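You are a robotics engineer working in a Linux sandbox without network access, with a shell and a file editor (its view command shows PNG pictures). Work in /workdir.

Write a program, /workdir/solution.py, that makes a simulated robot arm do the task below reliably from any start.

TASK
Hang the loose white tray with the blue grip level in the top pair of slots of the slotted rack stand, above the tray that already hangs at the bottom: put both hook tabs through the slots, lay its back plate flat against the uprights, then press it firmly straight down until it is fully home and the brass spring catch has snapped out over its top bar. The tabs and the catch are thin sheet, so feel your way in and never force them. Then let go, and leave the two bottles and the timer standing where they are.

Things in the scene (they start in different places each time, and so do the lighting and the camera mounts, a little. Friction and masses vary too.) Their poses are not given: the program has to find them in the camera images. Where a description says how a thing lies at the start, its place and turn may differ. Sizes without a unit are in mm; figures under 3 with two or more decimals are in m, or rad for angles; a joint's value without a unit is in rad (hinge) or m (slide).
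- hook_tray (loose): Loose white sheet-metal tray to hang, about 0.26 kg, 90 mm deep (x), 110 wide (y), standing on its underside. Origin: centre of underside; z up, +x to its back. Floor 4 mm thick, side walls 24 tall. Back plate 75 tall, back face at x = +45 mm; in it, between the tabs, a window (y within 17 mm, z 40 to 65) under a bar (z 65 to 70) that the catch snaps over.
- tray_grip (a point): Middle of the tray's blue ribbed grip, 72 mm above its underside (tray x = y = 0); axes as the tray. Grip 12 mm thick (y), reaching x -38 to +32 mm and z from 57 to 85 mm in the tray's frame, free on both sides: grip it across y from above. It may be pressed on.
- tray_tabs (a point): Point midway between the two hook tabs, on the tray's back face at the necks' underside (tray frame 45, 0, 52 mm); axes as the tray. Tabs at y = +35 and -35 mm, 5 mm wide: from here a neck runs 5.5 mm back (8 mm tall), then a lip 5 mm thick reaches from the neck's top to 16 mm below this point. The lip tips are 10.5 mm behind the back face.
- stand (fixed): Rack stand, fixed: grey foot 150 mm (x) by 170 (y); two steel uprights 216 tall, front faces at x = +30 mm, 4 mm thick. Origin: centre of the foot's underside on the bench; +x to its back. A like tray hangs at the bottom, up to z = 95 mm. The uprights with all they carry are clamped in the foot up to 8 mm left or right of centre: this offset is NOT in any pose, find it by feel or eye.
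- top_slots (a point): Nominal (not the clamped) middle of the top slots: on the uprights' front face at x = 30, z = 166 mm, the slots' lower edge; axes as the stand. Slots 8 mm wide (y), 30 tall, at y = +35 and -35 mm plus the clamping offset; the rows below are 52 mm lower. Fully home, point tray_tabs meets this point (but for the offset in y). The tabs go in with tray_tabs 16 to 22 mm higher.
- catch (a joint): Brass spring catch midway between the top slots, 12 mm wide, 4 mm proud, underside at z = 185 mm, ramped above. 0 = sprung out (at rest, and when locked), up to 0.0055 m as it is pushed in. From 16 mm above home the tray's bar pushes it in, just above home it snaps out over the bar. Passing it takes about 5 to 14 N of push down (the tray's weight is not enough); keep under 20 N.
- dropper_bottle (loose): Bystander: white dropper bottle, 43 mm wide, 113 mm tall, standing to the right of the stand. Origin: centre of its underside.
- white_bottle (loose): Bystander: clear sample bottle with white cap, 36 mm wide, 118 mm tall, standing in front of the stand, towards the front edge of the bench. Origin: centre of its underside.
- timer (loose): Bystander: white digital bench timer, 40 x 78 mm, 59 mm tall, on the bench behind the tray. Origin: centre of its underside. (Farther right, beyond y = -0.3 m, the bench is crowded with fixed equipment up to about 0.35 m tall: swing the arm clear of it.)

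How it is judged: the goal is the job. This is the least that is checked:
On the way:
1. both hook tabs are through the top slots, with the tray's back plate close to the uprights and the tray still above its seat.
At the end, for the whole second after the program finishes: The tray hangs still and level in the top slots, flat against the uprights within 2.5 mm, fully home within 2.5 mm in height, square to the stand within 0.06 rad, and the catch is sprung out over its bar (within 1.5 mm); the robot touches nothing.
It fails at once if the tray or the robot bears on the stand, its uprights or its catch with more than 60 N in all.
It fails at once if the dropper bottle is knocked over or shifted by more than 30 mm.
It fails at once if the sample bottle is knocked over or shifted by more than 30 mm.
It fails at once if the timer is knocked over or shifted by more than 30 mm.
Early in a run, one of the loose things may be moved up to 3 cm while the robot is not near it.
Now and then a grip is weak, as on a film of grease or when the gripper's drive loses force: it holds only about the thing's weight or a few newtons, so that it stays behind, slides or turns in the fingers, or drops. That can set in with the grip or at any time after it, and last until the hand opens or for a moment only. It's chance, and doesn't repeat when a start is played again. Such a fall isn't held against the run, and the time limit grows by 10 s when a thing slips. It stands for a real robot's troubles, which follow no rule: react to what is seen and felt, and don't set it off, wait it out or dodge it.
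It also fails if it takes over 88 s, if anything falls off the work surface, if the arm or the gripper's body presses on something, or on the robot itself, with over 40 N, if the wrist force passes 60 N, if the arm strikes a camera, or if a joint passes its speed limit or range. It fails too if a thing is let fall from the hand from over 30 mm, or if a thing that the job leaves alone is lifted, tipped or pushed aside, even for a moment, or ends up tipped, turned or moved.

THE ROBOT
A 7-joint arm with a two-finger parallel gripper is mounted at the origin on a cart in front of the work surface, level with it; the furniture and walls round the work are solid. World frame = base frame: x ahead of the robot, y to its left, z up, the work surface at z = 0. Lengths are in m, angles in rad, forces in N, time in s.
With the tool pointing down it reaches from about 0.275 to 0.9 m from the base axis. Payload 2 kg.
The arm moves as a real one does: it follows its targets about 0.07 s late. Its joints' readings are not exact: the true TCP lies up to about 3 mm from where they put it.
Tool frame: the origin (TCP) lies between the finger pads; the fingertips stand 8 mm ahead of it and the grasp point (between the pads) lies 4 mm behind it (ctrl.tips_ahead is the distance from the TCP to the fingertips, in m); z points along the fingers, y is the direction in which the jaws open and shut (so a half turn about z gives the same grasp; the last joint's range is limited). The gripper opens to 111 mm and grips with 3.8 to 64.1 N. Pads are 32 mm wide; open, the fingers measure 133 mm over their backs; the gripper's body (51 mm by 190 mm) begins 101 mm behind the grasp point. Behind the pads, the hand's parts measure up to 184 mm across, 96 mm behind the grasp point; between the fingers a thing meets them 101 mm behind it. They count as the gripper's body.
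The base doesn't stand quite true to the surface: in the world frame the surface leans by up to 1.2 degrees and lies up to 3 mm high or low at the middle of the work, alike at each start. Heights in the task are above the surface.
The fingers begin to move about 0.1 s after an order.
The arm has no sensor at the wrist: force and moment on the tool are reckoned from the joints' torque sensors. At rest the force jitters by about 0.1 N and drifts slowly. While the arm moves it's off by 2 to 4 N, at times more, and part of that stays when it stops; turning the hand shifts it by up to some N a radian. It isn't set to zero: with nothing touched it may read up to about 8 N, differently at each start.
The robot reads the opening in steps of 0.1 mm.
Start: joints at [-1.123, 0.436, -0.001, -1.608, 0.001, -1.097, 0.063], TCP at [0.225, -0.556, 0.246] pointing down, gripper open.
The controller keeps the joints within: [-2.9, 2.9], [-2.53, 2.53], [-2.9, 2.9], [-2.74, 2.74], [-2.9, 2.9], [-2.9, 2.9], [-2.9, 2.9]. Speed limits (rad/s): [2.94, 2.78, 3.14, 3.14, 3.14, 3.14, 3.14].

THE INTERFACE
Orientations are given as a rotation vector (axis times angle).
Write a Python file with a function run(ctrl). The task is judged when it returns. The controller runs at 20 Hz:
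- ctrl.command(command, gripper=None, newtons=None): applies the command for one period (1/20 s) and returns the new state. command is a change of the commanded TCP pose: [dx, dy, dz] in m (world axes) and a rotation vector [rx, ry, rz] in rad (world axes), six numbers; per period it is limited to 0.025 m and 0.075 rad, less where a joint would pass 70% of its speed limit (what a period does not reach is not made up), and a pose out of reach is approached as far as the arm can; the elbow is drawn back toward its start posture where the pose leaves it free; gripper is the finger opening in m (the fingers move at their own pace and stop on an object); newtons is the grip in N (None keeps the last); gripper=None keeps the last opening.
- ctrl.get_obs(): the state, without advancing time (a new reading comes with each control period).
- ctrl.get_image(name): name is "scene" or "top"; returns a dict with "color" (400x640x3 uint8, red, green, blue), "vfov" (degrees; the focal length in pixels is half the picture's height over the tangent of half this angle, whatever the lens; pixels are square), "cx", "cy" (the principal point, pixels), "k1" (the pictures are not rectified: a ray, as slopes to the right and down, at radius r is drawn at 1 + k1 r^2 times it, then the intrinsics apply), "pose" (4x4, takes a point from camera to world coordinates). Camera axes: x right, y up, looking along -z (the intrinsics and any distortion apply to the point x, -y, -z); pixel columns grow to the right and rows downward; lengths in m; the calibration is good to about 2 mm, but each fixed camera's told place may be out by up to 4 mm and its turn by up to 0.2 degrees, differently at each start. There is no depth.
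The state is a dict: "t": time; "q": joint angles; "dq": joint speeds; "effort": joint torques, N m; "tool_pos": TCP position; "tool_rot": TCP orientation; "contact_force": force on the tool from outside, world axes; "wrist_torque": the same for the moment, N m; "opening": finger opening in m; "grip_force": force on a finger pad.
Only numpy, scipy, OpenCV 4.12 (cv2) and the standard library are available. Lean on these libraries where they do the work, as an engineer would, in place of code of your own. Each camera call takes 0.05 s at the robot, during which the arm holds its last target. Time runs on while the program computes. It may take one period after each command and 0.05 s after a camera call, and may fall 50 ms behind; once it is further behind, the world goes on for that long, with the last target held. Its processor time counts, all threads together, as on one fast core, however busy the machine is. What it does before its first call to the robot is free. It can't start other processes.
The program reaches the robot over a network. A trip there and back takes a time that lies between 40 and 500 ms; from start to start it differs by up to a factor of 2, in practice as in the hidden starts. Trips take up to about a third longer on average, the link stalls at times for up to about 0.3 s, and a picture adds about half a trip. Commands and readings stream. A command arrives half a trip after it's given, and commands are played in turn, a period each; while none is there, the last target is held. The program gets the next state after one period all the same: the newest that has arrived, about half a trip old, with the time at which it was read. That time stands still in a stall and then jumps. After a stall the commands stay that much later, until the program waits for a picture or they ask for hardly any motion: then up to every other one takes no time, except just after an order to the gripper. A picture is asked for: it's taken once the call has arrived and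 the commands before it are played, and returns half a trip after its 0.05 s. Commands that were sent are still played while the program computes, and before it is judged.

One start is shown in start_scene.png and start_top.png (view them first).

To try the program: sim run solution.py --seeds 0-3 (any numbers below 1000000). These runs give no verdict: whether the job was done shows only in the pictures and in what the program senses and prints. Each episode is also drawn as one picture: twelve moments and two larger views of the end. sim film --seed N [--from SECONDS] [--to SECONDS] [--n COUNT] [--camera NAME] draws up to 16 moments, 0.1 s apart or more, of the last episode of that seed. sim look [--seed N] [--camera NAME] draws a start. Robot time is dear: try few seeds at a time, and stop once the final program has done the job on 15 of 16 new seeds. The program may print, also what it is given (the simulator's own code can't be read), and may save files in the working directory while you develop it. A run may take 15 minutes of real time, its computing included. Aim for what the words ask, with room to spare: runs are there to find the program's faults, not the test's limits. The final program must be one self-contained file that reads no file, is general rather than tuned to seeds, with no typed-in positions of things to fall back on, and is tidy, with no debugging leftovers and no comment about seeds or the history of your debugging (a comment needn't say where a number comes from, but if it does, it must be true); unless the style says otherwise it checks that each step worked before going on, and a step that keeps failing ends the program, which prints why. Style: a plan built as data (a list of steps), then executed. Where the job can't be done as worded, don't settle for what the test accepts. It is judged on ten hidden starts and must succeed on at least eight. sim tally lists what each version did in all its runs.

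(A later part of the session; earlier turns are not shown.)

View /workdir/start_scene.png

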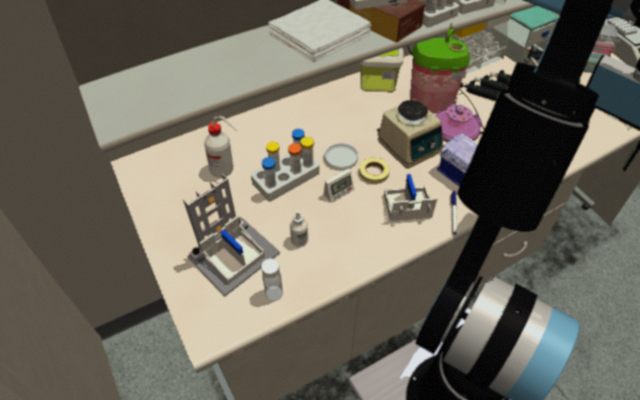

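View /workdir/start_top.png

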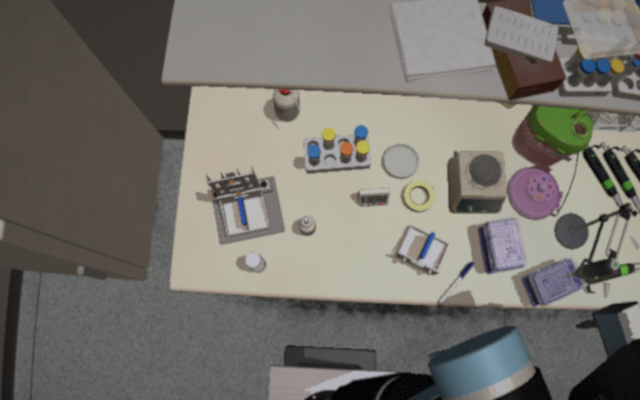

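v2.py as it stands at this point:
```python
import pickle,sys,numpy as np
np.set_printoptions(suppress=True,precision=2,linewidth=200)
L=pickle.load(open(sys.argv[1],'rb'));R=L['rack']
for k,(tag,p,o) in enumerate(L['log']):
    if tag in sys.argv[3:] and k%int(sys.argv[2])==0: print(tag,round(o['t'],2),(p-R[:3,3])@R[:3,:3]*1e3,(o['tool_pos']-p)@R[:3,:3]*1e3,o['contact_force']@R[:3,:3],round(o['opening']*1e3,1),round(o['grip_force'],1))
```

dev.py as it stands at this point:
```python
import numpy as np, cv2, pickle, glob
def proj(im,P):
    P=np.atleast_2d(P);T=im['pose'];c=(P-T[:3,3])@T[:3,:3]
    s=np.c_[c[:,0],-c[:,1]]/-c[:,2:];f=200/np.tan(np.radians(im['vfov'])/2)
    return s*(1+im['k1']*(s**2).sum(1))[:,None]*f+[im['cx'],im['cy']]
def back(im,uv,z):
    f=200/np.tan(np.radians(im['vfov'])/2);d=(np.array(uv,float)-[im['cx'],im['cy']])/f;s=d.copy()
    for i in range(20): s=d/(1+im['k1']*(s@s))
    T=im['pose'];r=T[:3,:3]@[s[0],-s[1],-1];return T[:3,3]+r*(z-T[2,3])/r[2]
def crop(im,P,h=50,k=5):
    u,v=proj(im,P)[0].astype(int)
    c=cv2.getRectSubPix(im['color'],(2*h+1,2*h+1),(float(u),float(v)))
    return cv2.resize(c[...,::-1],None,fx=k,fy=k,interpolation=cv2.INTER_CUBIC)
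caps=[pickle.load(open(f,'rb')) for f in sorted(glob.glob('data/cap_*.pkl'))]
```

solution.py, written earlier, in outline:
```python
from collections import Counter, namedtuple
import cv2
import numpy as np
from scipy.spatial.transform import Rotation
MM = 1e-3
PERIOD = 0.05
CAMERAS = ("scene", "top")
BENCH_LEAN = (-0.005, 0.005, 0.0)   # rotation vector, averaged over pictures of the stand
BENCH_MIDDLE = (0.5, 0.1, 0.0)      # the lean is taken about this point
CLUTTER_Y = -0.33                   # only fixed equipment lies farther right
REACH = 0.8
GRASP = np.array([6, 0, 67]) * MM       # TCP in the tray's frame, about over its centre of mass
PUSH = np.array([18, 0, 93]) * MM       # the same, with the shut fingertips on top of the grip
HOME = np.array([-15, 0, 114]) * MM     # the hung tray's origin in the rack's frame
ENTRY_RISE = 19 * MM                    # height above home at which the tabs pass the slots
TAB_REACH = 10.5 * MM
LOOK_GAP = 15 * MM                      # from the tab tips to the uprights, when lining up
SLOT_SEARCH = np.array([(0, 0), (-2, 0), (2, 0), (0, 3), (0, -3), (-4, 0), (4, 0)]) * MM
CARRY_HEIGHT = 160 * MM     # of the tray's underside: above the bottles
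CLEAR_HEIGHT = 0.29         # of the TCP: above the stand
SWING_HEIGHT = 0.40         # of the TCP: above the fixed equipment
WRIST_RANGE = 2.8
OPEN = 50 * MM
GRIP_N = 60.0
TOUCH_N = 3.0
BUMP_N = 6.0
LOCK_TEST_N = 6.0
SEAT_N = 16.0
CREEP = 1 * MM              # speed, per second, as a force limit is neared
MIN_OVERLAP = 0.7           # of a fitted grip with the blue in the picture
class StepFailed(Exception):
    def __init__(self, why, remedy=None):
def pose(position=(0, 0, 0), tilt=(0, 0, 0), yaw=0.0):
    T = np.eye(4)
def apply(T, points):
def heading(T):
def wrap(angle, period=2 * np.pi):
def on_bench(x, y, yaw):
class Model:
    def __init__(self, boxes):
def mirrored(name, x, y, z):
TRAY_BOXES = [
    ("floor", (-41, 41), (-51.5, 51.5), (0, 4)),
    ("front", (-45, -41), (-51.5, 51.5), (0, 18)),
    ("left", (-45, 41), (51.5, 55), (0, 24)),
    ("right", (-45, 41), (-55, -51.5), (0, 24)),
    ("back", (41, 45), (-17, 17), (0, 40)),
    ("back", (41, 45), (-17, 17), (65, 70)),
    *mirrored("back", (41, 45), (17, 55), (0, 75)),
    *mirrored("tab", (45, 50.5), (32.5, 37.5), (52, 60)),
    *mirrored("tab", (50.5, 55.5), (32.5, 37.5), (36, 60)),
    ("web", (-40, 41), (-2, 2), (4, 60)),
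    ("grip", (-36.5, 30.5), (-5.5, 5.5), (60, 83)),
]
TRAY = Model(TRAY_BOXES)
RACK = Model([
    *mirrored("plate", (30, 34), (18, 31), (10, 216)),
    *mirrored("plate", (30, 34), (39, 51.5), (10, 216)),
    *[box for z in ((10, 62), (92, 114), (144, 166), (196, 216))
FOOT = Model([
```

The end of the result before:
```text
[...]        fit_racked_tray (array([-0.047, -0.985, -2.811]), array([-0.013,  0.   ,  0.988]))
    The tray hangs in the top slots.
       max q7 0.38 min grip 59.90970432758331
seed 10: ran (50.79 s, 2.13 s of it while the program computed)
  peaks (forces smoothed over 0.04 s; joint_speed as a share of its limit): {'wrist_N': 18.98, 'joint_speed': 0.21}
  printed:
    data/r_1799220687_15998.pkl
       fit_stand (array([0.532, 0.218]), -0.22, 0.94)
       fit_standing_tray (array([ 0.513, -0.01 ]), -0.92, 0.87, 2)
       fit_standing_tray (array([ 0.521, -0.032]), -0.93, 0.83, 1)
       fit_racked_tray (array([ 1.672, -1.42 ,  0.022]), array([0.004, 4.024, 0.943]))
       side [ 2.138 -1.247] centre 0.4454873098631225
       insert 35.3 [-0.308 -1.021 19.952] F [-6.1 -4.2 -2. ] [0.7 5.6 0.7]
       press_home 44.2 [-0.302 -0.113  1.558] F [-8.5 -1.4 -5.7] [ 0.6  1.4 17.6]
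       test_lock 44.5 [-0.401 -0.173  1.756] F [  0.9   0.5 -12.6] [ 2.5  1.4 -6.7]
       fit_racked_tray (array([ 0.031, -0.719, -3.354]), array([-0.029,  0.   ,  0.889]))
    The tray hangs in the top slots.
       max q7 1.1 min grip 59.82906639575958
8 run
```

```bash
cd /workdir; python3 v2.py data/r_1799220668_3574.pkl 1 x; python3 v2.py data/r_1799220619_10354.pkl 2 press_home test_lock let_go | tail -48; python3 v2.py data/r_1799220619_1626.pkl 10 press_home push_on_grip; cat > v3.py <<'E'
import pickle,sys,itertools
for f in sys.argv[1:]:
    L=pickle.load(open(f,'rb'));print([(k,round(list(g)[-1][2]['t'],1)) for k,g in itertools.groupby(L['log'],key=lambda a:a[0])])
E
python3 v3.py data/r_1799220619_10354.pkl data/r_1799220687_15998.pkl
python3 - <<'E'
from dev import *
from solution import *
o=[]
for k in (8,12,9,4,1,3):
  r=[]
  cams=[Camera(caps[k][n][0]) for n in CAMERAS]
  c,y=min(cams[1].grips(.083),key=lambda a:a[0][1])
  for n in CAMERAS:
    im=dict(caps[k][n][0]);a=crop(im,[*c,.075],22,6);im['color']=np.dstack([blue(im['color'].astype('f4')).astype('u1')*255]*3);r+=[a,crop(im,[*c,.075],22,6)]
  o.append(np.vstack(r))
cv2.imwrite('a.png',np.hstack(o))
E
```

View /workdir/a.png

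```text
press_home 48.76 [-11.65   3.23 181.33] [-0.1  -0.09  1.77] [-10.78   3.18   0.47] 11.8 60.0
press_home 48.85 [-11.65   3.23 180.99] [-0.1  -0.08  1.85] [-10.9    3.2    0.52] 11.8 60.0
press_home 48.95 [-11.65   3.23 180.64] [-0.09 -0.08  1.85] [-10.49   3.08   0.45] 11.8 60.0
press_home 49.02 [-11.65   3.23 180.27] [0.24 0.06 1.87] [-6.49  3.05 -4.46] 11.8 60.0
press_home 49.17 [-11.65   3.23 179.87] [ 0.24 -0.05  1.74] [-8.62  3.21 -1.04] 11.8 60.0
press_home 49.27 [-11.65   3.23 179.49] [ 0.23 -0.07  1.88] [-8.63  3.21 -1.17] 11.8 60.0
press_home 49.37 [-11.65   3.23 179.1 ] [ 0.22 -0.09  2.03] [-8.85  2.96  1.19] 11.8 60.0
press_home 49.47 [-11.65   3.23 178.78] [ 0.21 -0.11  2.27] [-9.73  2.52  3.83] 11.8 60.0
press_home 49.56 [-11.65   3.23 178.55] [ 0.2  -0.11  2.44] [-10.98   2.07   7.8 ] 11.8 60.0
press_home 49.67 [-11.65   3.23 178.4 ] [ 0.19 -0.11  2.54] [-11.95   1.79  10.72] 11.8 60.0
press_home 49.77 [-11.65   3.23 178.3 ] [ 0.18 -0.11  2.59] [-12.89   1.56  13.05] 11.8 60.0
press_home 49.86 [-11.65   3.23 178.2 ] [ 0.17 -0.11  2.64] [-13.7    1.45  15.92] 11.8 60.0
press_home 49.97 [-11.65   3.23 178.2 ] [ 0.17 -0.11  2.63] [-14.05   1.2   16.41] 11.8 60.0
press_home 50.04 [-11.65   3.23 178.2 ] [ 0.17 -0.11  2.62] [-14.16   1.06  17.01] 11.8 60.0
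press_home 50.17 [-11.65   3.23 178.2 ] [ 0.17 -0.11  2.61] [-14.41   1.11  17.56] 11.8 60.0
press_home 50.27 [-11.65   3.23 178.2 ] [ 0.17 -0.11  2.61] [-14.31   1.21  17.5 ] 11.8 60.0
press_home 50.36 [-11.65   3.23 178.2 ] [ 0.17 -0.11  2.61] [-14.34   1.18  17.4 ] 11.8 60.0
press_home 50.45 [-11.65   3.23 178.2 ] [ 0.17 -0.11  2.61] [-14.31   1.15  17.41] 11.8 60.0
press_home 50.55 [-11.65   3.23 178.2 ] [ 0.17 -0.11  2.61] [-14.26   1.15  17.45] 11.8 60.0
press_home 50.66 [-11.65   3.23 178.48] [ 0.17 -0.11  2.32] [-14.3    1.22  17.48] 11.8 60.0
press_home 50.76 [-11.65   3.23 179.97] [ 0.17 -0.11  0.84] [-14.38   1.15  17.49] 11.8 60.0
press_home 50.87 [-11.65   3.23 180.94] [ 0.17 -0.11 -0.13] [-14.23   1.27  17.43] 11.8 60.0
press_home 50.98 [-11.65   3.23 180.94] [ 0.16 -0.11 -0.13] [-14.2    1.21  17.45] 11.8 60.0
press_home 51.07 [-11.65   3.23 180.94] [ 0.17 -0.11 -0.1 ] [-12.81   2.12  14.36] 11.8 60.0
press_home 51.14 [-11.65   3.23 180.94] [ 0.18 -0.1  -0.02] [-11.22   2.71   9.76] 11.8 60.0
press_home 51.27 [-11.65   3.23 180.94] [ 0.18 -0.1  -0.01] [-11.04   2.69   9.5 ] 11.8 60.0
press_home 51.33 [-11.65   3.23 181.1 ] [ 0.18 -0.11 -0.18] [-11.13   2.82   9.35] 11.8 60.0
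press_home 51.47 [-11.65   3.23 181.97] [ 0.18 -0.1  -1.05] [-11.12   2.9    9.39] 11.8 60.0
press_home 51.54 [-11.65   3.23 182.53] [ 0.18 -0.1  -1.61] [-11.14   2.91   9.36] 11.8 60.0
press_home 51.67 [-11.65   3.23 182.53] [ 0.18 -0.11 -1.6 ] [-10.64   3.04   8.49] 11.8 60.0
press_home 51.75 [-11.65   3.23 182.53] [ 0.2  -0.09 -1.49] [-8.91  3.41  2.93] 11.8 60.0
press_home 51.87 [-11.65   3.23 182.53] [ 0.08 -0.23 -1.21] [-6.83  3.68 -2.02] 11.8 60.0
press_home 51.95 [-11.65   3.23 182.53] [-0.01 -0.32 -0.88] [-6.8   3.68 -2.06] 11.8 60.0
test_lock 52.04 [-11.65   3.23 182.67] [-0.01 -0.31 -0.61] [-6.55  3.82 -4.93] 11.8 60.0
test_lock 52.08 [-11.65   3.23 182.79] [-0.02 -0.31 -0.67] [-6.    4.09 -6.87] 11.8 60.0
test_lock 52.27 [-11.65   3.23 182.84] [-0.03 -0.34 -0.65] [-4.79  4.26 -9.67] 11.8 60.0
test_lock 52.37 [-11.65   3.23 182.73] [-0.04 -0.35 -0.48] [ -4.23   4.31 -11.63] 11.8 60.0
test_lock 52.46 [-11.65   3.23 182.56] [-0.05 -0.39 -0.25] [ -2.49   3.88 -14.34] 11.8 60.0
let_go 52.57 [-11.65   3.23 182.53] [-0.05 -0.51 -0.12] [ -1.61   4.14 -17.15] 11.8 60.0
let_go 52.67 [-11.65   3.23 182.53] [-0.03 -0.62 -0.1 ] [ -1.78   4.12 -17.37] 11.8 60.0
let_go 52.77 [-11.65   3.23 182.53] [-0.02 -0.64 -0.1 ] [ -2.04   4.07 -17.46] 11.8 60.0
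let_go 52.84 [-11.65   3.23 182.53] [-0.02 -0.64 -0.09] [ -1.85   4.03 -17.7 ] 11.8 60.0
let_go 52.97 [-11.65   3.23 182.53] [ 0.37 -0.18  1.58] [-7.17  4.45 -0.33] 27.6 0.0
let_go 53.03 [-11.65   3.23 182.53] [0.82 0.29 2.47] [-7.06  4.05 -0.59] 43.2 0.0
let_go 53.17 [-11.65   3.23 182.53] [0.8  0.47 2.75] [-7.    4.15 -0.74] 49.5 0.0
let_go 53.27 [-11.65   3.23 182.53] [0.78 0.5  2.75] [-6.99  4.17 -0.75] 49.9 0.0
let_go 53.37 [-11.65   3.23 182.53] [0.78 0.52 2.75] [-7.    4.17 -0.6 ] 50.0 0.0
let_go 53.42 [-11.65   3.23 182.53] [0.77 0.52 2.75] [-7.06  4.23 -0.6 ] 50.0 0.0
press_home 36.95 [-14.25   3.38 198.08] [-0.06 -0.78  1.64] [-0.52 -6.77 -3.41] 11.8 60.0
press_home 37.45 [-14.25   3.38 196.48] [ 0.15 -0.31  1.25] [-0.88 -6.77 -3.28] 11.8 60.0
press_home 37.95 [-14.25   3.38 194.52] [ 0.23 -0.25  2.09] [-0.97 -6.68 -1.43] 11.8 60.0
press_home 38.44 [-14.25   3.38 192.57] [ 0.28 -0.05  2.04] [ 0.69 -6.76 -2.13] 11.8 60.0
press_home 38.95 [-14.25   3.38 190.63] [ 0.07 -0.02  1.98] [ 0.92 -6.79 -0.94] 11.8 60.0
press_home 39.45 [-14.25   3.38 189.03] [-0.45 -0.06  1.69] [-1.68 -7.16  3.12] 11.8 60.0
press_home 39.94 [-14.25   3.38 187.84] [-0.25  0.    0.98] [-1.24 -8.32  4.72] 11.8 60.0
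press_home 40.45 [-14.25   3.38 186.75] [-0.06 -0.02  1.11] [-1.09 -8.77  5.09] 11.8 60.0
press_home 40.94 [-14.25   3.38 185.7 ] [ 0.03 -0.02  1.13] [-1.03 -8.73  5.58] 11.8 60.0
press_home 41.45 [-14.25   3.38 184.71] [ 0.1  -0.03  1.09] [-0.66 -8.38  5.82] 11.8 60.0
press_home 41.94 [-14.25   3.38 183.71] [ 0.15 -0.04  1.13] [-0.53 -8.13  5.68] 11.8 60.0
press_home 42.44 [-14.25   3.38 182.71] [ 0.21 -0.05  1.14] [-0.79 -8.36  5.52] 11.8 60.0
press_home 42.93 [-14.25   3.38 181.71] [ 0.27 -0.05  1.16] [-1.   -8.33  5.37] 11.8 60.0
press_home 43.45 [-14.25   3.38 180.65] [ 0.28 -0.06  1.15] [-1.03 -8.16  4.95] 11.8 60.0
press_home 43.95 [-14.25   3.38 179.57] [ 0.29 -0.07  1.15] [-1.12 -8.42  4.85] 11.8 60.0
press_home 44.44 [-14.25   3.38 178.47] [ 0.32 -0.08  1.19] [-0.86 -8.56  4.78] 11.8 60.0
press_home 44.93 [-14.25   3.38 177.37] [ 0.25 -0.08  1.11] [-0.34 -8.39  4.51] 11.7 60.0
press_home 45.45 [-14.25   3.38 176.27] [-0.04 -0.09  1.02] [-0.69 -8.51  4.42] 11.7 60.0
press_home 45.95 [-14.25   3.38 175.33] [-0.08  0.01  1.16] [-1.45 -8.61  7.41] 11.7 60.0
press_home 46.45 [-14.25   3.38 174.63] [-0.06  0.09  1.21] [-1.98 -8.78  8.65] 11.7 60.0
press_home 46.95 [-14.25   3.38 174.02] [-0.04  0.15  1.25] [-1.7  -8.57  8.65] 11.7 60.0
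press_home 47.43 [-14.25   3.38 173.26] [0.03 0.26 0.89] [-0.22 -7.62  5.11] 11.7 60.0
press_home 47.93 [-14.25   3.38 173.1 ] [0.06 0.25 0.46] [-0.57 -7.05  5.75] 11.7 60.0
push_on_grip 49.41 [-14.32   3.29 190.48] [ -0.98  -0.86 -17.41] [-1.   -6.68 -0.73] 50.0 0.0
push_on_grip 49.95 [-14.47   3.09 225.88] [  0.18  -0.24 -16.63] [-1.36 -6.63  0.3 ] 50.0 0.0
push_on_grip 50.43 [  2.09   3.24 231.  ] [-16.31  -0.22   0.75] [-0.93 -6.79 -0.7 ] 50.0 0.0
push_on_grip 50.93 [  3.     3.38 231.  ] [ 1.01 -0.69 -0.46] [-1.07 -6.07 -1.94] 25.5 0.0
push_on_grip 51.45 [  3.     3.38 231.  ] [-0.16  0.02  0.39] [-0.56 -6.4  -2.14] 0.5 0.0
push_on_grip 51.94 [  3.     3.38 228.97] [-0.56  0.11  2.27] [-0.66 -6.27 -1.93] 0.5 0.0
push_on_grip 52.43 [  3.     3.38 226.36] [-0.05 -0.11  2.13] [-0.62 -6.97 -1.64] 0.5 0.0
push_on_grip 52.92 [  3.     3.38 223.98] [-0.03 -0.1   1.78] [-1.07 -7.1  -1.34] 0.5 0.0
push_on_grip 53.45 [  3.     3.38 221.95] [-0.03 -0.1   1.42] [-0.59 -6.91 -0.82] 0.5 0.0
push_on_grip 53.95 [  3.     3.38 220.67] [-0.02 -0.1   0.99] [-0.7  -6.9   0.07] 0.5 0.0
push_on_grip 54.45 [  3.     3.38 220.26] [-0.   -0.07  0.78] [-0.92 -6.8   0.26] 0.5 0.0
push_on_grip 54.84 [  3.     3.38 219.61] [-0.01 -0.12  0.86] [-0.9  -6.7   0.15] 0.5 0.0
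push_on_grip 55.45 [  3.     3.38 218.75] [-0.09 -0.02  0.85] [-0.85 -6.63  0.  ] 0.5 0.0
push_on_grip 55.95 [  3.     3.38 217.86] [-0.03 -0.1   0.91] [-1.08 -6.58  0.08] 0.5 0.0
push_on_grip 56.44 [  3.     3.38 216.93] [ 0.02 -0.15  0.95] [-0.91 -6.74  0.14] 0.5 0.0
push_on_grip 56.95 [  3.     3.38 216.23] [ 0.01 -0.15  0.77] [-0.69 -7.03  0.31] 0.5 0.0
push_on_grip 57.45 [  3.     3.38 215.58] [ 0.   -0.15  0.79] [-0.66 -6.89  0.21] 0.5 0.0
push_on_grip 57.94 [  3.     3.38 215.04] [-0.08 -0.03  0.69] [-0.71 -6.79  0.37] 0.5 0.0
push_on_grip 58.42 [  3.     3.38 214.44] [-0.07 -0.02  0.8 ] [-0.64 -6.61  0.2 ] 0.5 0.0
push_on_grip 58.95 [  3.     3.38 213.68] [-0.07 -0.03  0.83] [-0.79 -6.87  0.25] 0.5 0.0
push_on_grip 59.44 [  3.     3.38 213.03] [-0.07 -0.02  0.77] [-0.71 -6.81  0.13] 0.5 0.0
push_on_grip 59.92 [  3.     3.38 212.44] [-0.07 -0.02  0.74] [-0.82 -6.34  0.47] 0.5 0.0
push_on_grip 60.44 [  3.     3.38 211.93] [-0.07 -0.01  0.7 ] [-1.15 -6.43  0.43] 0.5 0.0
push_on_grip 60.94 [  3.     3.38 211.37] [ 0.04 -0.19  0.78] [-1.05 -6.45  0.33] 0.5 0.0
push_on_grip 61.44 [  3.     3.38 210.84] [ 0.04 -0.18  0.7 ] [-1.16 -6.39  0.45] 0.5 0.0
push_on_grip 61.95 [  3.     3.38 210.34] [-0.01 -0.13  0.69] [-1.14 -6.5   0.35] 0.5 0.0
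push_on_grip 62.45 [  3.     3.38 209.74] [-0.   -0.13  0.75] [-1.26 -6.33  0.26] 0.5 0.0
push_on_grip 62.95 [  3.     3.38 209.21] [ 0.07 -0.25  0.7 ] [-1.   -6.53  0.23] 0.5 0.0
push_on_grip 63.41 [  3.     3.38 208.66] [ 0.09 -0.26  0.75] [-1.2 -6.5  0.6] 0.5 0.0
push_on_grip 63.92 [  3.     3.38 207.37] [ 0.13 -0.21  1.56] [-1.88 -6.55  3.34] 0.5 1.4
push_on_grip 64.44 [  3.     3.38 206.05] [0.17 0.04 1.26] [-1.12 -6.64  3.94] 0.5 1.7
push_on_grip 64.95 [  3.     3.38 204.81] [0.22 0.04 1.18] [-0.23 -5.61  4.76] 0.5 1.9
push_on_grip 65.43 [  3.     3.38 203.61] [ 0.25 -0.06  1.22] [ 1.32 -5.49  5.16] 0.5 2.0
push_on_grip 65.95 [  3.     3.38 202.31] [-0.93 -0.42  1.02] [-2.27 -6.58  5.84] 0.5 2.5
push_on_grip 66.43 [  3.     3.38 201.67] [-0.89 -0.4   1.49] [-4.67 -7.32 12.7 ] 0.5 5.9
push_on_grip 66.93 [  3.     3.38 201.27] [-0.89 -0.39  1.82] [-5.61 -7.74 15.61] 0.5 7.4
push_on_grip 67.45 [  3.     3.38 206.7 ] [-0.88 -0.39 -3.62] [-5.91 -7.77 16.42] 0.5 7.9
push_on_grip 67.95 [  3.     3.38 225.57] [ -0.26  -0.15 -10.32] [-0.83 -5.88  0.  ] 0.5 0.0
[('approach', 10.0), ('recheck_tray', 10.6), ('grasp', 17.9), ('lift', 19.8), ('carry', 26.3), ('line_up', 28.9), ('insert', 43.1), ('press_home', 52.0), ('test_lock', 52.5), ('let_go', 53.4), ('stand_back', 56.3), ('inspect', 56.8)]
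[('approach', 6.9), ('recheck_tray', 7.6), ('grasp', 14.5), ('lift', 16.4), ('carry', 19.6), ('line_up', 21.5), ('insert', 35.3), ('press_home', 44.2), ('test_lock', 44.5), ('let_go', 45.4), ('stand_back', 48.0), ('inspect', 48.8)]
Traceback (most recent call last):
  File "/workdir/v2.py", line 3, in <module>
    L=pickle.load(open(sys.argv[1],'rb'));R=L['rack']
                  ~~~~^^^^^^^^^^^^^^^^^^
FileNotFoundError: [Errno 2] No such file or directory: 'data/r_1799220668_3574.pkl'
```

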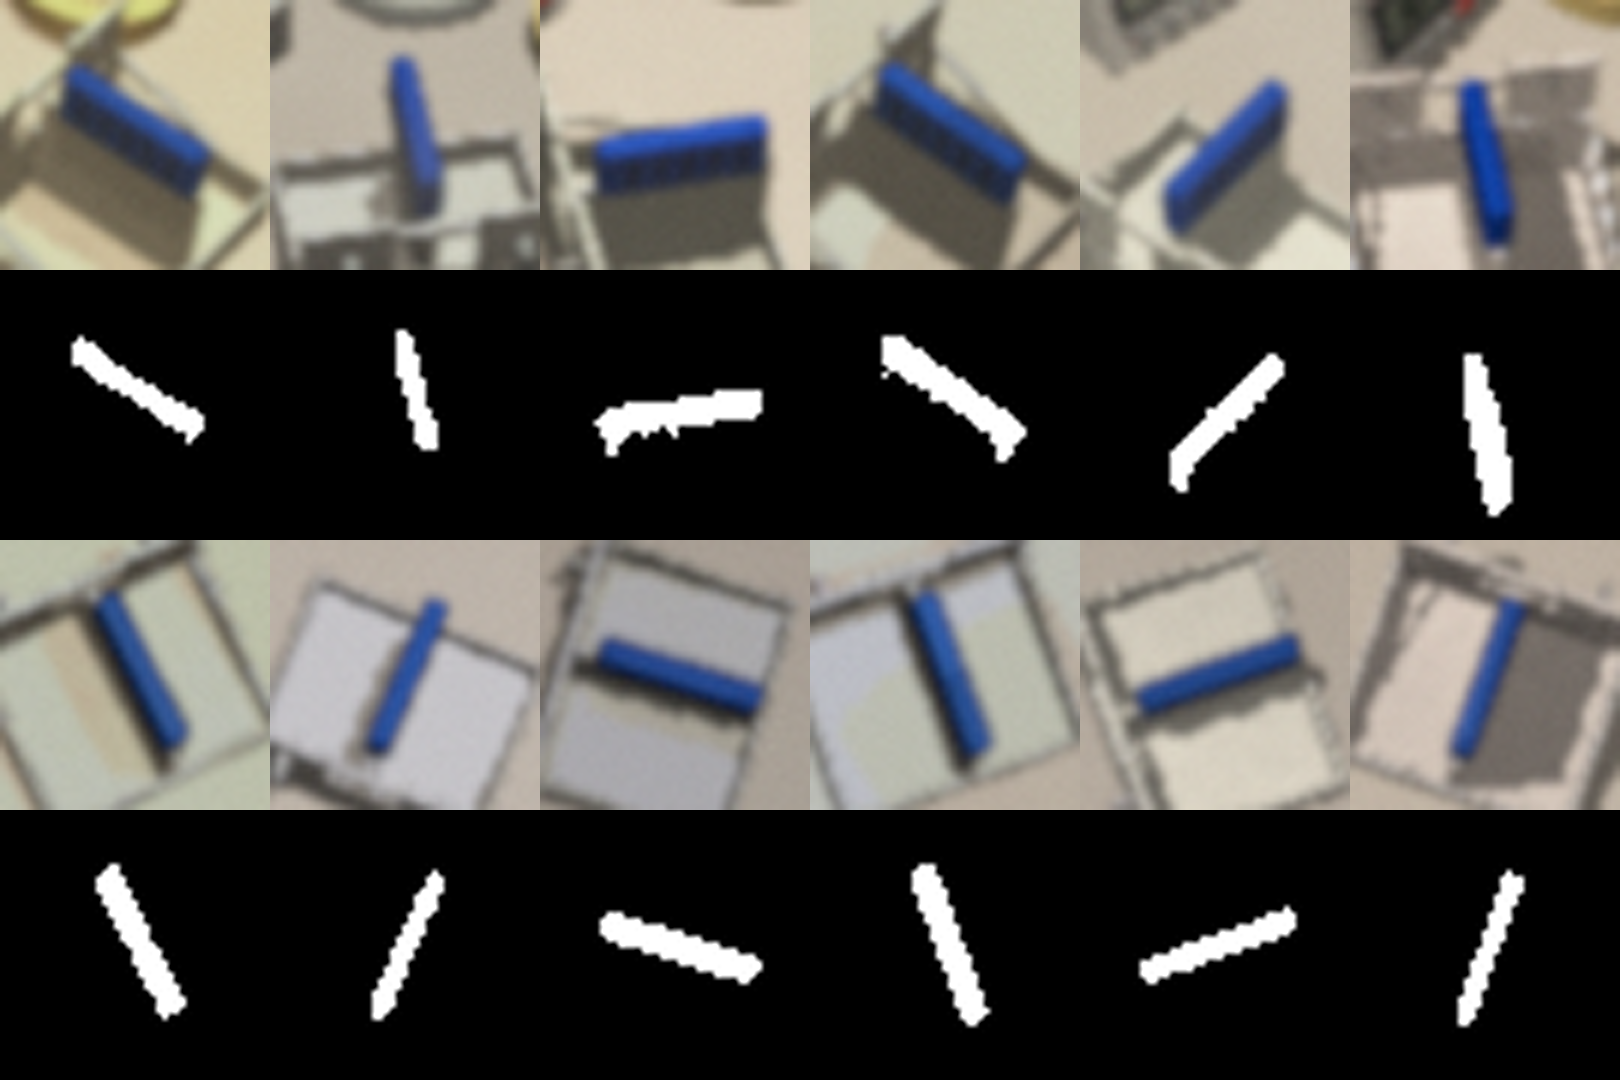

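```bash
cd /workdir; python3 v2.py data/r_1799220619_10354.pkl 1 inspect | tail -3; python3 v2.py data/r_1799220687_15998.pkl 1 press_home test_lock let_go | tail -75; python3 v2.py data/r_1799220687_15998.pkl 1 inspect | tail -2;  python3 v2.py data/r_1799220687_15998.pkl 2 insert | sed -n 35,75p
```

```text
inspect 56.68 [ -60. -200.  330.] [ 0.1  -0.46  0.61] [-6.78  4.47  1.09] 50.0 0.0
inspect 56.75 [ -60. -200.  330.] [ 0.06 -0.15  0.6 ] [-6.71  4.71  1.02] 50.0 0.0
inspect 56.82 [ -60. -200.  330.] [-0.03  0.22  0.53] [-6.77  4.55  1.19] 50.0 0.0
press_home 41.64 [-10.92   1.42 179.56] [0.05 0.01 1.84] [-6.74  2.13 12.88] 11.8 59.8
press_home 41.69 [-10.92   1.42 179.51] [0.05 0.   1.88] [-7.29  2.49 13.8 ] 11.8 59.8
press_home 41.73 [-10.92   1.42 179.46] [ 0.05 -0.    1.92] [-7.26  2.33 14.12] 11.8 59.8
press_home 41.8 [-10.92   1.42 179.41] [ 0.05 -0.    1.95] [-7.39  2.23 14.97] 11.8 59.8
press_home 41.85 [-10.92   1.42 179.36] [ 0.05 -0.    2.  ] [-7.62  2.03 15.34] 11.8 59.8
press_home 41.9 [-10.92   1.42 179.31] [ 0.05 -0.01  2.04] [-7.74  2.04 15.77] 11.8 59.8
press_home 41.95 [-10.92   1.42 179.26] [ 0.05 -0.    2.09] [-7.83  2.05 15.99] 11.8 59.8
press_home 41.99 [-10.92   1.42 179.21] [ 0.04 -0.01  2.13] [-7.99  1.99 16.46] 11.8 59.8
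press_home 42.05 [-10.92   1.42 179.16] [ 0.04 -0.01  2.17] [-8.13  1.92 16.8 ] 11.8 59.8
press_home 42.09 [-10.92   1.42 179.11] [ 0.04 -0.01  2.22] [-8.2   1.81 17.18] 11.8 59.8
press_home 42.12 [-10.92   1.42 179.11] [ 0.04 -0.    2.21] [-8.34  1.86 17.34] 11.8 59.8
press_home 42.19 [-10.92   1.42 179.11] [ 0.04 -0.01  2.2 ] [-8.46  1.9  17.9 ] 11.8 59.8
press_home 42.24 [-10.92   1.42 179.11] [ 0.04 -0.01  2.2 ] [-8.6   1.81 18.28] 11.8 59.8
press_home 42.3 [-10.92   1.42 179.11] [ 0.03 -0.01  2.19] [-8.65  1.71 18.49] 11.8 59.8
press_home 42.35 [-10.92   1.42 179.11] [ 0.04 -0.    2.19] [-8.58  1.66 18.61] 11.8 59.8
press_home 42.39 [-10.92   1.42 179.11] [ 0.03 -0.01  2.18] [-8.63  1.76 18.59] 11.8 59.8
press_home 42.45 [-10.92   1.42 179.11] [ 0.03 -0.01  2.18] [-8.53  1.7  18.5 ] 11.8 59.8
press_home 42.5 [-10.92   1.42 179.11] [ 0.03 -0.    2.18] [-8.64  1.74 18.52] 11.8 59.8
press_home 42.55 [-10.92   1.42 179.11] [ 0.04 -0.01  2.19] [-8.51  1.67 18.54] 11.8 59.8
press_home 42.58 [-10.92   1.42 179.11] [ 0.03 -0.01  2.18] [-8.41  1.73 18.36] 11.8 59.8
press_home 42.65 [-10.92   1.42 179.11] [ 0.03 -0.01  2.18] [-8.4   1.77 18.51] 11.8 59.8
press_home 42.69 [-10.92   1.42 179.11] [ 0.04 -0.01  2.19] [-8.52  1.86 18.41] 11.8 59.8
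press_home 42.73 [-10.92   1.42 179.11] [ 0.03 -0.01  2.18] [-8.45  1.67 18.46] 11.8 59.8
press_home 42.79 [-10.92   1.42 179.11] [ 0.03 -0.01  2.18] [-8.51  1.78 18.47] 11.8 59.8
press_home 42.84 [-10.92   1.42 179.11] [ 0.04 -0.    2.19] [-8.39  1.77 18.43] 11.8 59.8
press_home 42.9 [-10.92   1.42 179.37] [ 0.04 -0.01  1.93] [-8.48  1.78 18.44] 11.8 59.8
press_home 42.95 [-10.92   1.42 179.99] [ 0.03 -0.01  1.31] [-8.57  1.8  18.42] 11.8 59.8
press_home 43.0 [-10.92   1.42 180.73] [ 0.04 -0.01  0.57] [-8.54  1.74 18.37] 11.8 59.8
press_home 43.04 [-10.92   1.42 181.35] [ 0.03 -0.01 -0.05] [-8.38  1.86 18.41] 11.8 59.8
press_home 43.1 [-10.92   1.42 181.61] [ 0.03 -0.01 -0.31] [-8.56  1.88 18.19] 11.8 59.8
press_home 43.13 [-10.92   1.42 181.61] [ 0.03 -0.01 -0.31] [-8.47  1.79 18.27] 11.8 59.8
press_home 43.18 [-10.92   1.42 181.61] [ 0.02 -0.01 -0.3 ] [-7.32  2.46 17.01] 11.8 59.8
press_home 43.24 [-10.92   1.42 181.61] [ 0.04  0.01 -0.23] [-5.91  2.97 11.98] 11.8 59.8
press_home 43.3 [-10.92   1.42 181.61] [ 0.05  0.01 -0.2 ] [-5.35  2.96 10.55] 11.8 59.8
press_home 43.35 [-10.92   1.42 181.61] [ 0.05  0.01 -0.2 ] [-5.22  3.06 10.38] 11.8 59.8
press_home 43.39 [-10.92   1.42 181.61] [ 0.05  0.01 -0.2 ] [-5.3   3.04 10.38] 11.8 59.8
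press_home 43.44 [-10.92   1.42 181.61] [ 0.05  0.01 -0.2 ] [-5.19  3.14 10.45] 11.8 59.8
press_home 43.48 [-10.92   1.42 181.61] [ 0.05  0.01 -0.2 ] [-5.18  3.03 10.43] 11.8 59.8
press_home 43.55 [-10.92   1.42 181.61] [ 0.05  0.01 -0.2 ] [-5.21  3.11 10.4 ] 11.8 59.8
press_home 43.59 [-10.92   1.42 181.75] [ 0.05  0.01 -0.34] [-5.2   3.08 10.45] 11.8 59.8
press_home 43.62 [-10.92   1.42 182.08] [ 0.05  0.01 -0.67] [-5.32  3.14 10.41] 11.8 59.8
press_home 43.7 [-10.92   1.42 182.48] [ 0.05  0.01 -1.07] [-5.12  2.97 10.32] 11.8 59.8
press_home 43.73 [-10.92   1.42 182.82] [ 0.05  0.01 -1.4 ] [-5.28  3.05 10.42] 11.8 59.8
press_home 43.8 [-10.92   1.42 182.96] [ 0.05  0.01 -1.54] [-4.89  3.38  9.76] 11.8 59.8
press_home 43.85 [-10.92   1.42 182.96] [ 0.05  0.01 -1.49] [-3.99  3.4   7.27] 11.8 59.8
press_home 43.89 [-10.92   1.42 182.96] [ 0.06  0.02 -1.42] [-2.86  3.46  3.73] 11.8 59.8
press_home 43.94 [-10.92   1.42 182.96] [ 0.03 -0.03 -1.29] [-1.6   3.41  0.67] 11.8 59.8
press_home 44.0 [-10.92   1.42 182.96] [-0.03 -0.11 -1.05] [-0.7   2.96  0.52] 11.8 59.9
press_home 44.02 [-10.92   1.42 182.96] [-0.03 -0.1  -0.91] [-0.75  3.08  0.75] 11.8 59.9
press_home 44.1 [-10.92   1.42 182.96] [-0.02 -0.1  -0.53] [-0.42  3.2  -0.94] 11.8 59.9
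press_home 44.15 [-10.92   1.42 182.96] [-0.03 -0.09 -0.44] [ 0.05  3.33 -4.2 ] 11.8 59.9
press_home 44.19 [-10.92   1.42 182.96] [-0.04 -0.11 -0.43] [ 0.41  3.31 -4.76] 11.8 59.9
press_home 44.23 [-10.92   1.42 182.96] [-0.05 -0.11 -0.42] [ 0.38  3.46 -4.77] 11.8 59.9
test_lock 44.29 [-10.92   1.42 183.01] [-0.08 -0.13 -0.44] [ 0.76  3.58 -5.78] 11.8 59.9
test_lock 44.33 [-10.92   1.42 183.  ] [-0.1  -0.13 -0.41] [ 1.15  3.82 -6.83] 11.8 59.9
test_lock 44.38 [-10.92   1.42 182.99] [-0.11 -0.14 -0.35] [ 1.39  4.09 -8.08] 11.8 59.9
test_lock 44.45 [-10.92   1.42 182.97] [-0.14 -0.16 -0.3 ] [ 1.81  4.32 -9.41] 11.8 59.9
test_lock 44.5 [-10.92   1.42 182.96] [-0.15 -0.17 -0.25] [  2.18   4.4  -10.68] 11.8 59.9
test_lock 44.55 [-10.92   1.42 182.96] [-0.15 -0.17 -0.22] [  2.38   4.4  -11.61] 11.8 59.9
let_go 44.6 [-10.92   1.42 182.96] [-0.16 -0.18 -0.2 ] [  2.67   4.62 -12.15] 11.8 59.9
let_go 44.65 [-10.92   1.42 182.96] [-0.17 -0.19 -0.18] [  2.96   4.44 -12.91] 11.8 59.9
let_go 44.7 [-10.92   1.42 182.96] [-0.16 -0.2  -0.16] [  3.15   4.49 -13.9 ] 11.8 59.8
let_go 44.74 [-10.92   1.42 182.96] [-0.17 -0.19 -0.14] [  3.35   4.45 -14.36] 11.8 59.8
let_go 44.8 [-10.92   1.42 182.96] [-0.17 -0.2  -0.12] [  3.7    4.45 -15.21] 11.8 59.8
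let_go 44.83 [-10.92   1.42 182.96] [ 0.   -0.12  0.41] [-0.2   2.29  4.97] 15.0 0.0
let_go 44.88 [-10.92   1.42 182.96] [0.54 0.32 1.45] [0.89 3.23 3.96] 25.5 0.0
let_go 44.95 [-10.92   1.42 182.96] [1.16 0.84 2.44] [0.3  3.29 3.52] 42.0 0.0
let_go 44.99 [-10.92   1.42 182.96] [1.24 0.9  2.69] [0.43 3.04 3.25] 46.6 0.0
let_go 45.04 [-10.92   1.42 182.96] [1.25 0.91 2.79] [0.28 3.14 3.28] 48.8 0.0
let_go 45.1 [-10.92   1.42 182.96] [1.25 0.91 2.8 ] [0.13 3.19 3.19] 49.7 0.0
let_go 45.15 [-10.92   1.42 182.96] [1.26 0.91 2.8 ] [0.25 3.17 3.13] 49.9 0.0
let_go 45.19 [-10.92   1.42 182.96] [1.25 0.91 2.8 ] [0.43 3.14 3.18] 49.9 0.0
let_go 45.23 [-10.92   1.42 182.96] [1.25 0.91 2.8 ] [0.31 3.15 3.08] 50.0 0.0
let_go 45.3 [-10.92   1.42 182.96] [1.25 0.91 2.8 ] [0.27 3.16 3.2 ] 50.0 0.0
let_go 45.35 [-10.92   1.42 182.96] [1.26 0.91 2.8 ] [0.27 3.22 3.19] 50.0 0.0
inspect 48.7 [ -60. -200.  330.] [ 0.05 -0.36  0.27] [0.64 3.9  2.96] 50.0 0.0
inspect 48.75 [ -60. -200.  330.] [-0.   -0.2   0.25] [0.66 4.07 2.92] 50.0 0.0
insert 25.0 [-18.06   1.42 199.98] [-0.88 -0.05  0.42] [-0.15  3.48  1.  ] 11.8 59.9
insert 25.1 [-17.66   1.42 199.98] [-0.9  -0.03  0.42] [-0.14  3.51  1.08] 11.8 59.9
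insert 25.2 [-17.26   1.42 199.98] [-0.94  0.01  0.42] [-0.05  3.47  0.82] 11.8 59.9
insert 25.29 [-16.86   1.42 199.98] [-1.    0.06  0.42] [0.09 3.53 0.74] 11.8 59.9
insert 25.39 [-16.46   1.42 199.98] [-1.05  0.12  0.42] [0.15 3.44 0.73] 11.8 59.9
insert 25.49 [-16.06   1.42 199.98] [-1.09  0.18  0.42] [-0.    3.61  0.78] 11.8 59.9
insert 25.6 [-15.66   1.42 199.98] [-1.12  0.27  0.42] [0.41 3.38 0.57] 11.8 59.9
insert 25.68 [-15.26   1.42 199.98] [-1.22  0.32  0.42] [0.1  3.59 0.52] 11.8 59.9
insert 25.8 [-14.86   1.42 199.98] [-1.06  0.19  0.42] [-0.11  3.25  0.48] 11.8 59.9
insert 25.9 [-14.46   1.42 199.98] [-0.95  0.04  0.42] [0.01 3.61 0.34] 11.8 59.9
insert 25.99 [-14.06   1.42 199.98] [-0.93 -0.05  0.42] [0.15 3.82 0.48] 11.8 59.9
insert 26.1 [-13.66   1.42 199.98] [-0.86 -0.08  0.42] [0.08 3.61 0.34] 11.8 59.9
insert 26.2 [-13.26   1.42 199.98] [-0.86 -0.09  0.42] [0.39 3.72 0.31] 11.8 59.9
insert 26.27 [-12.86   1.42 199.98] [-0.99 -0.09  0.42] [0.29 3.56 0.33] 11.8 59.9
insert 26.27 [-12.46   1.42 199.98] [-1.39 -0.09  0.42] [0.29 3.56 0.33] 11.8 59.9
insert 26.49 [-12.26   1.42 199.98] [-0.75 -0.1   0.4 ] [0.48 3.66 0.3 ] 11.8 59.9
insert 26.6 [-11.86   1.42 199.98] [-1.04 -0.13  0.41] [0.37 3.69 0.38] 11.8 59.9
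insert 26.68 [-11.46   1.42 199.98] [-1.11 -0.07  0.47] [0.4  3.69 0.21] 11.8 59.9
insert 26.8 [-11.06   1.42 199.98] [-0.98 -0.08  0.44] [0.46 3.82 0.1 ] 11.8 59.9
insert 26.9 [-10.66   1.42 199.98] [-1.   -0.09  0.4 ] [0.21 3.55 0.11] 11.8 59.9
insert 27.0 [-10.26   1.42 199.98] [-1.   -0.09  0.4 ] [ 0.12  3.8  -0.11] 11.8 59.9
insert 27.09 [ -9.86   1.42 199.98] [-1.1  -0.11  0.4 ] [-0.56  3.51  0.06] 11.8 59.9
insert 27.2 [ -9.53   1.42 199.98] [-1.38 -0.16  0.32] [-1.19  3.72  0.45] 11.8 59.9
insert 27.29 [ -9.31   1.42 199.98] [-1.54 -0.18  0.24] [-2.48  3.79  0.65] 11.8 59.8
insert 27.4 [ -9.26   1.42 199.98] [-1.53 -0.21  0.15] [-3.94  3.65  0.85] 11.8 59.8
insert 27.5 [ -9.26   1.42 199.98] [-1.48 -0.21  0.07] [-5.45  3.6   1.1 ] 11.8 59.8
insert 27.59 [ -9.26   1.42 199.98] [-1.47 -0.21  0.  ] [-5.59  3.95  1.27] 11.8 59.8
insert 27.7 [ -9.26   1.42 199.98] [-1.47 -0.2   0.01] [-5.66  4.2   0.93] 11.8 59.8
insert 27.78 [ -9.26   1.42 199.98] [-1.47 -0.2   0.02] [-5.58  4.41  0.89] 11.8 59.8
insert 27.89 [ -9.43   1.42 199.98] [-1.29 -0.21  0.02] [-5.66  4.44  0.61] 11.8 59.8
insert 27.93 [ -9.7    1.42 199.98] [-1.02 -0.21  0.02] [-5.47  4.71  0.58] 11.8 59.8
insert 27.93 [ -9.75   1.42 199.98] [-0.97 -0.21  0.02] [-5.47  4.71  0.58] 11.8 59.8
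insert 28.19 [ -9.75   1.42 199.98] [-0.97 -0.27  0.02] [-5.97  4.75  0.4 ] 11.8 59.8
insert 28.3 [ -9.75   1.42 199.98] [-0.97 -0.27  0.02] [-5.79  4.5   0.35] 11.8 59.8
insert 28.4 [ -9.75   1.42 199.98] [-0.98 -0.35  0.01] [-6.21  5.07  0.41] 11.8 59.8
insert 28.5 [ -9.75   1.42 199.98] [-0.99 -0.37  0.02] [-6.   5.1  0.2] 11.8 59.8
insert 28.6 [ -9.95   1.42 199.98] [-0.8  -0.37  0.02] [-5.89  5.03  0.01] 11.8 59.8
insert 28.69 [-10.26   1.42 199.98] [-0.49 -0.4   0.03] [-6.06  5.13  0.11] 11.8 59.8
insert 28.8 [-10.32   1.42 199.98] [-0.45 -0.39  0.04] [-5.52  4.84 -0.13] 11.8 59.8
insert 28.9 [-10.32   1.42 199.98] [-0.47 -0.39  0.06] [-4.67  4.97 -0.4 ] 11.8 59.8
insert 28.99 [-10.32   1.42 199.98] [-0.48 -0.42  0.07] [-4.54  4.83 -0.13] 11.8 59.8
```

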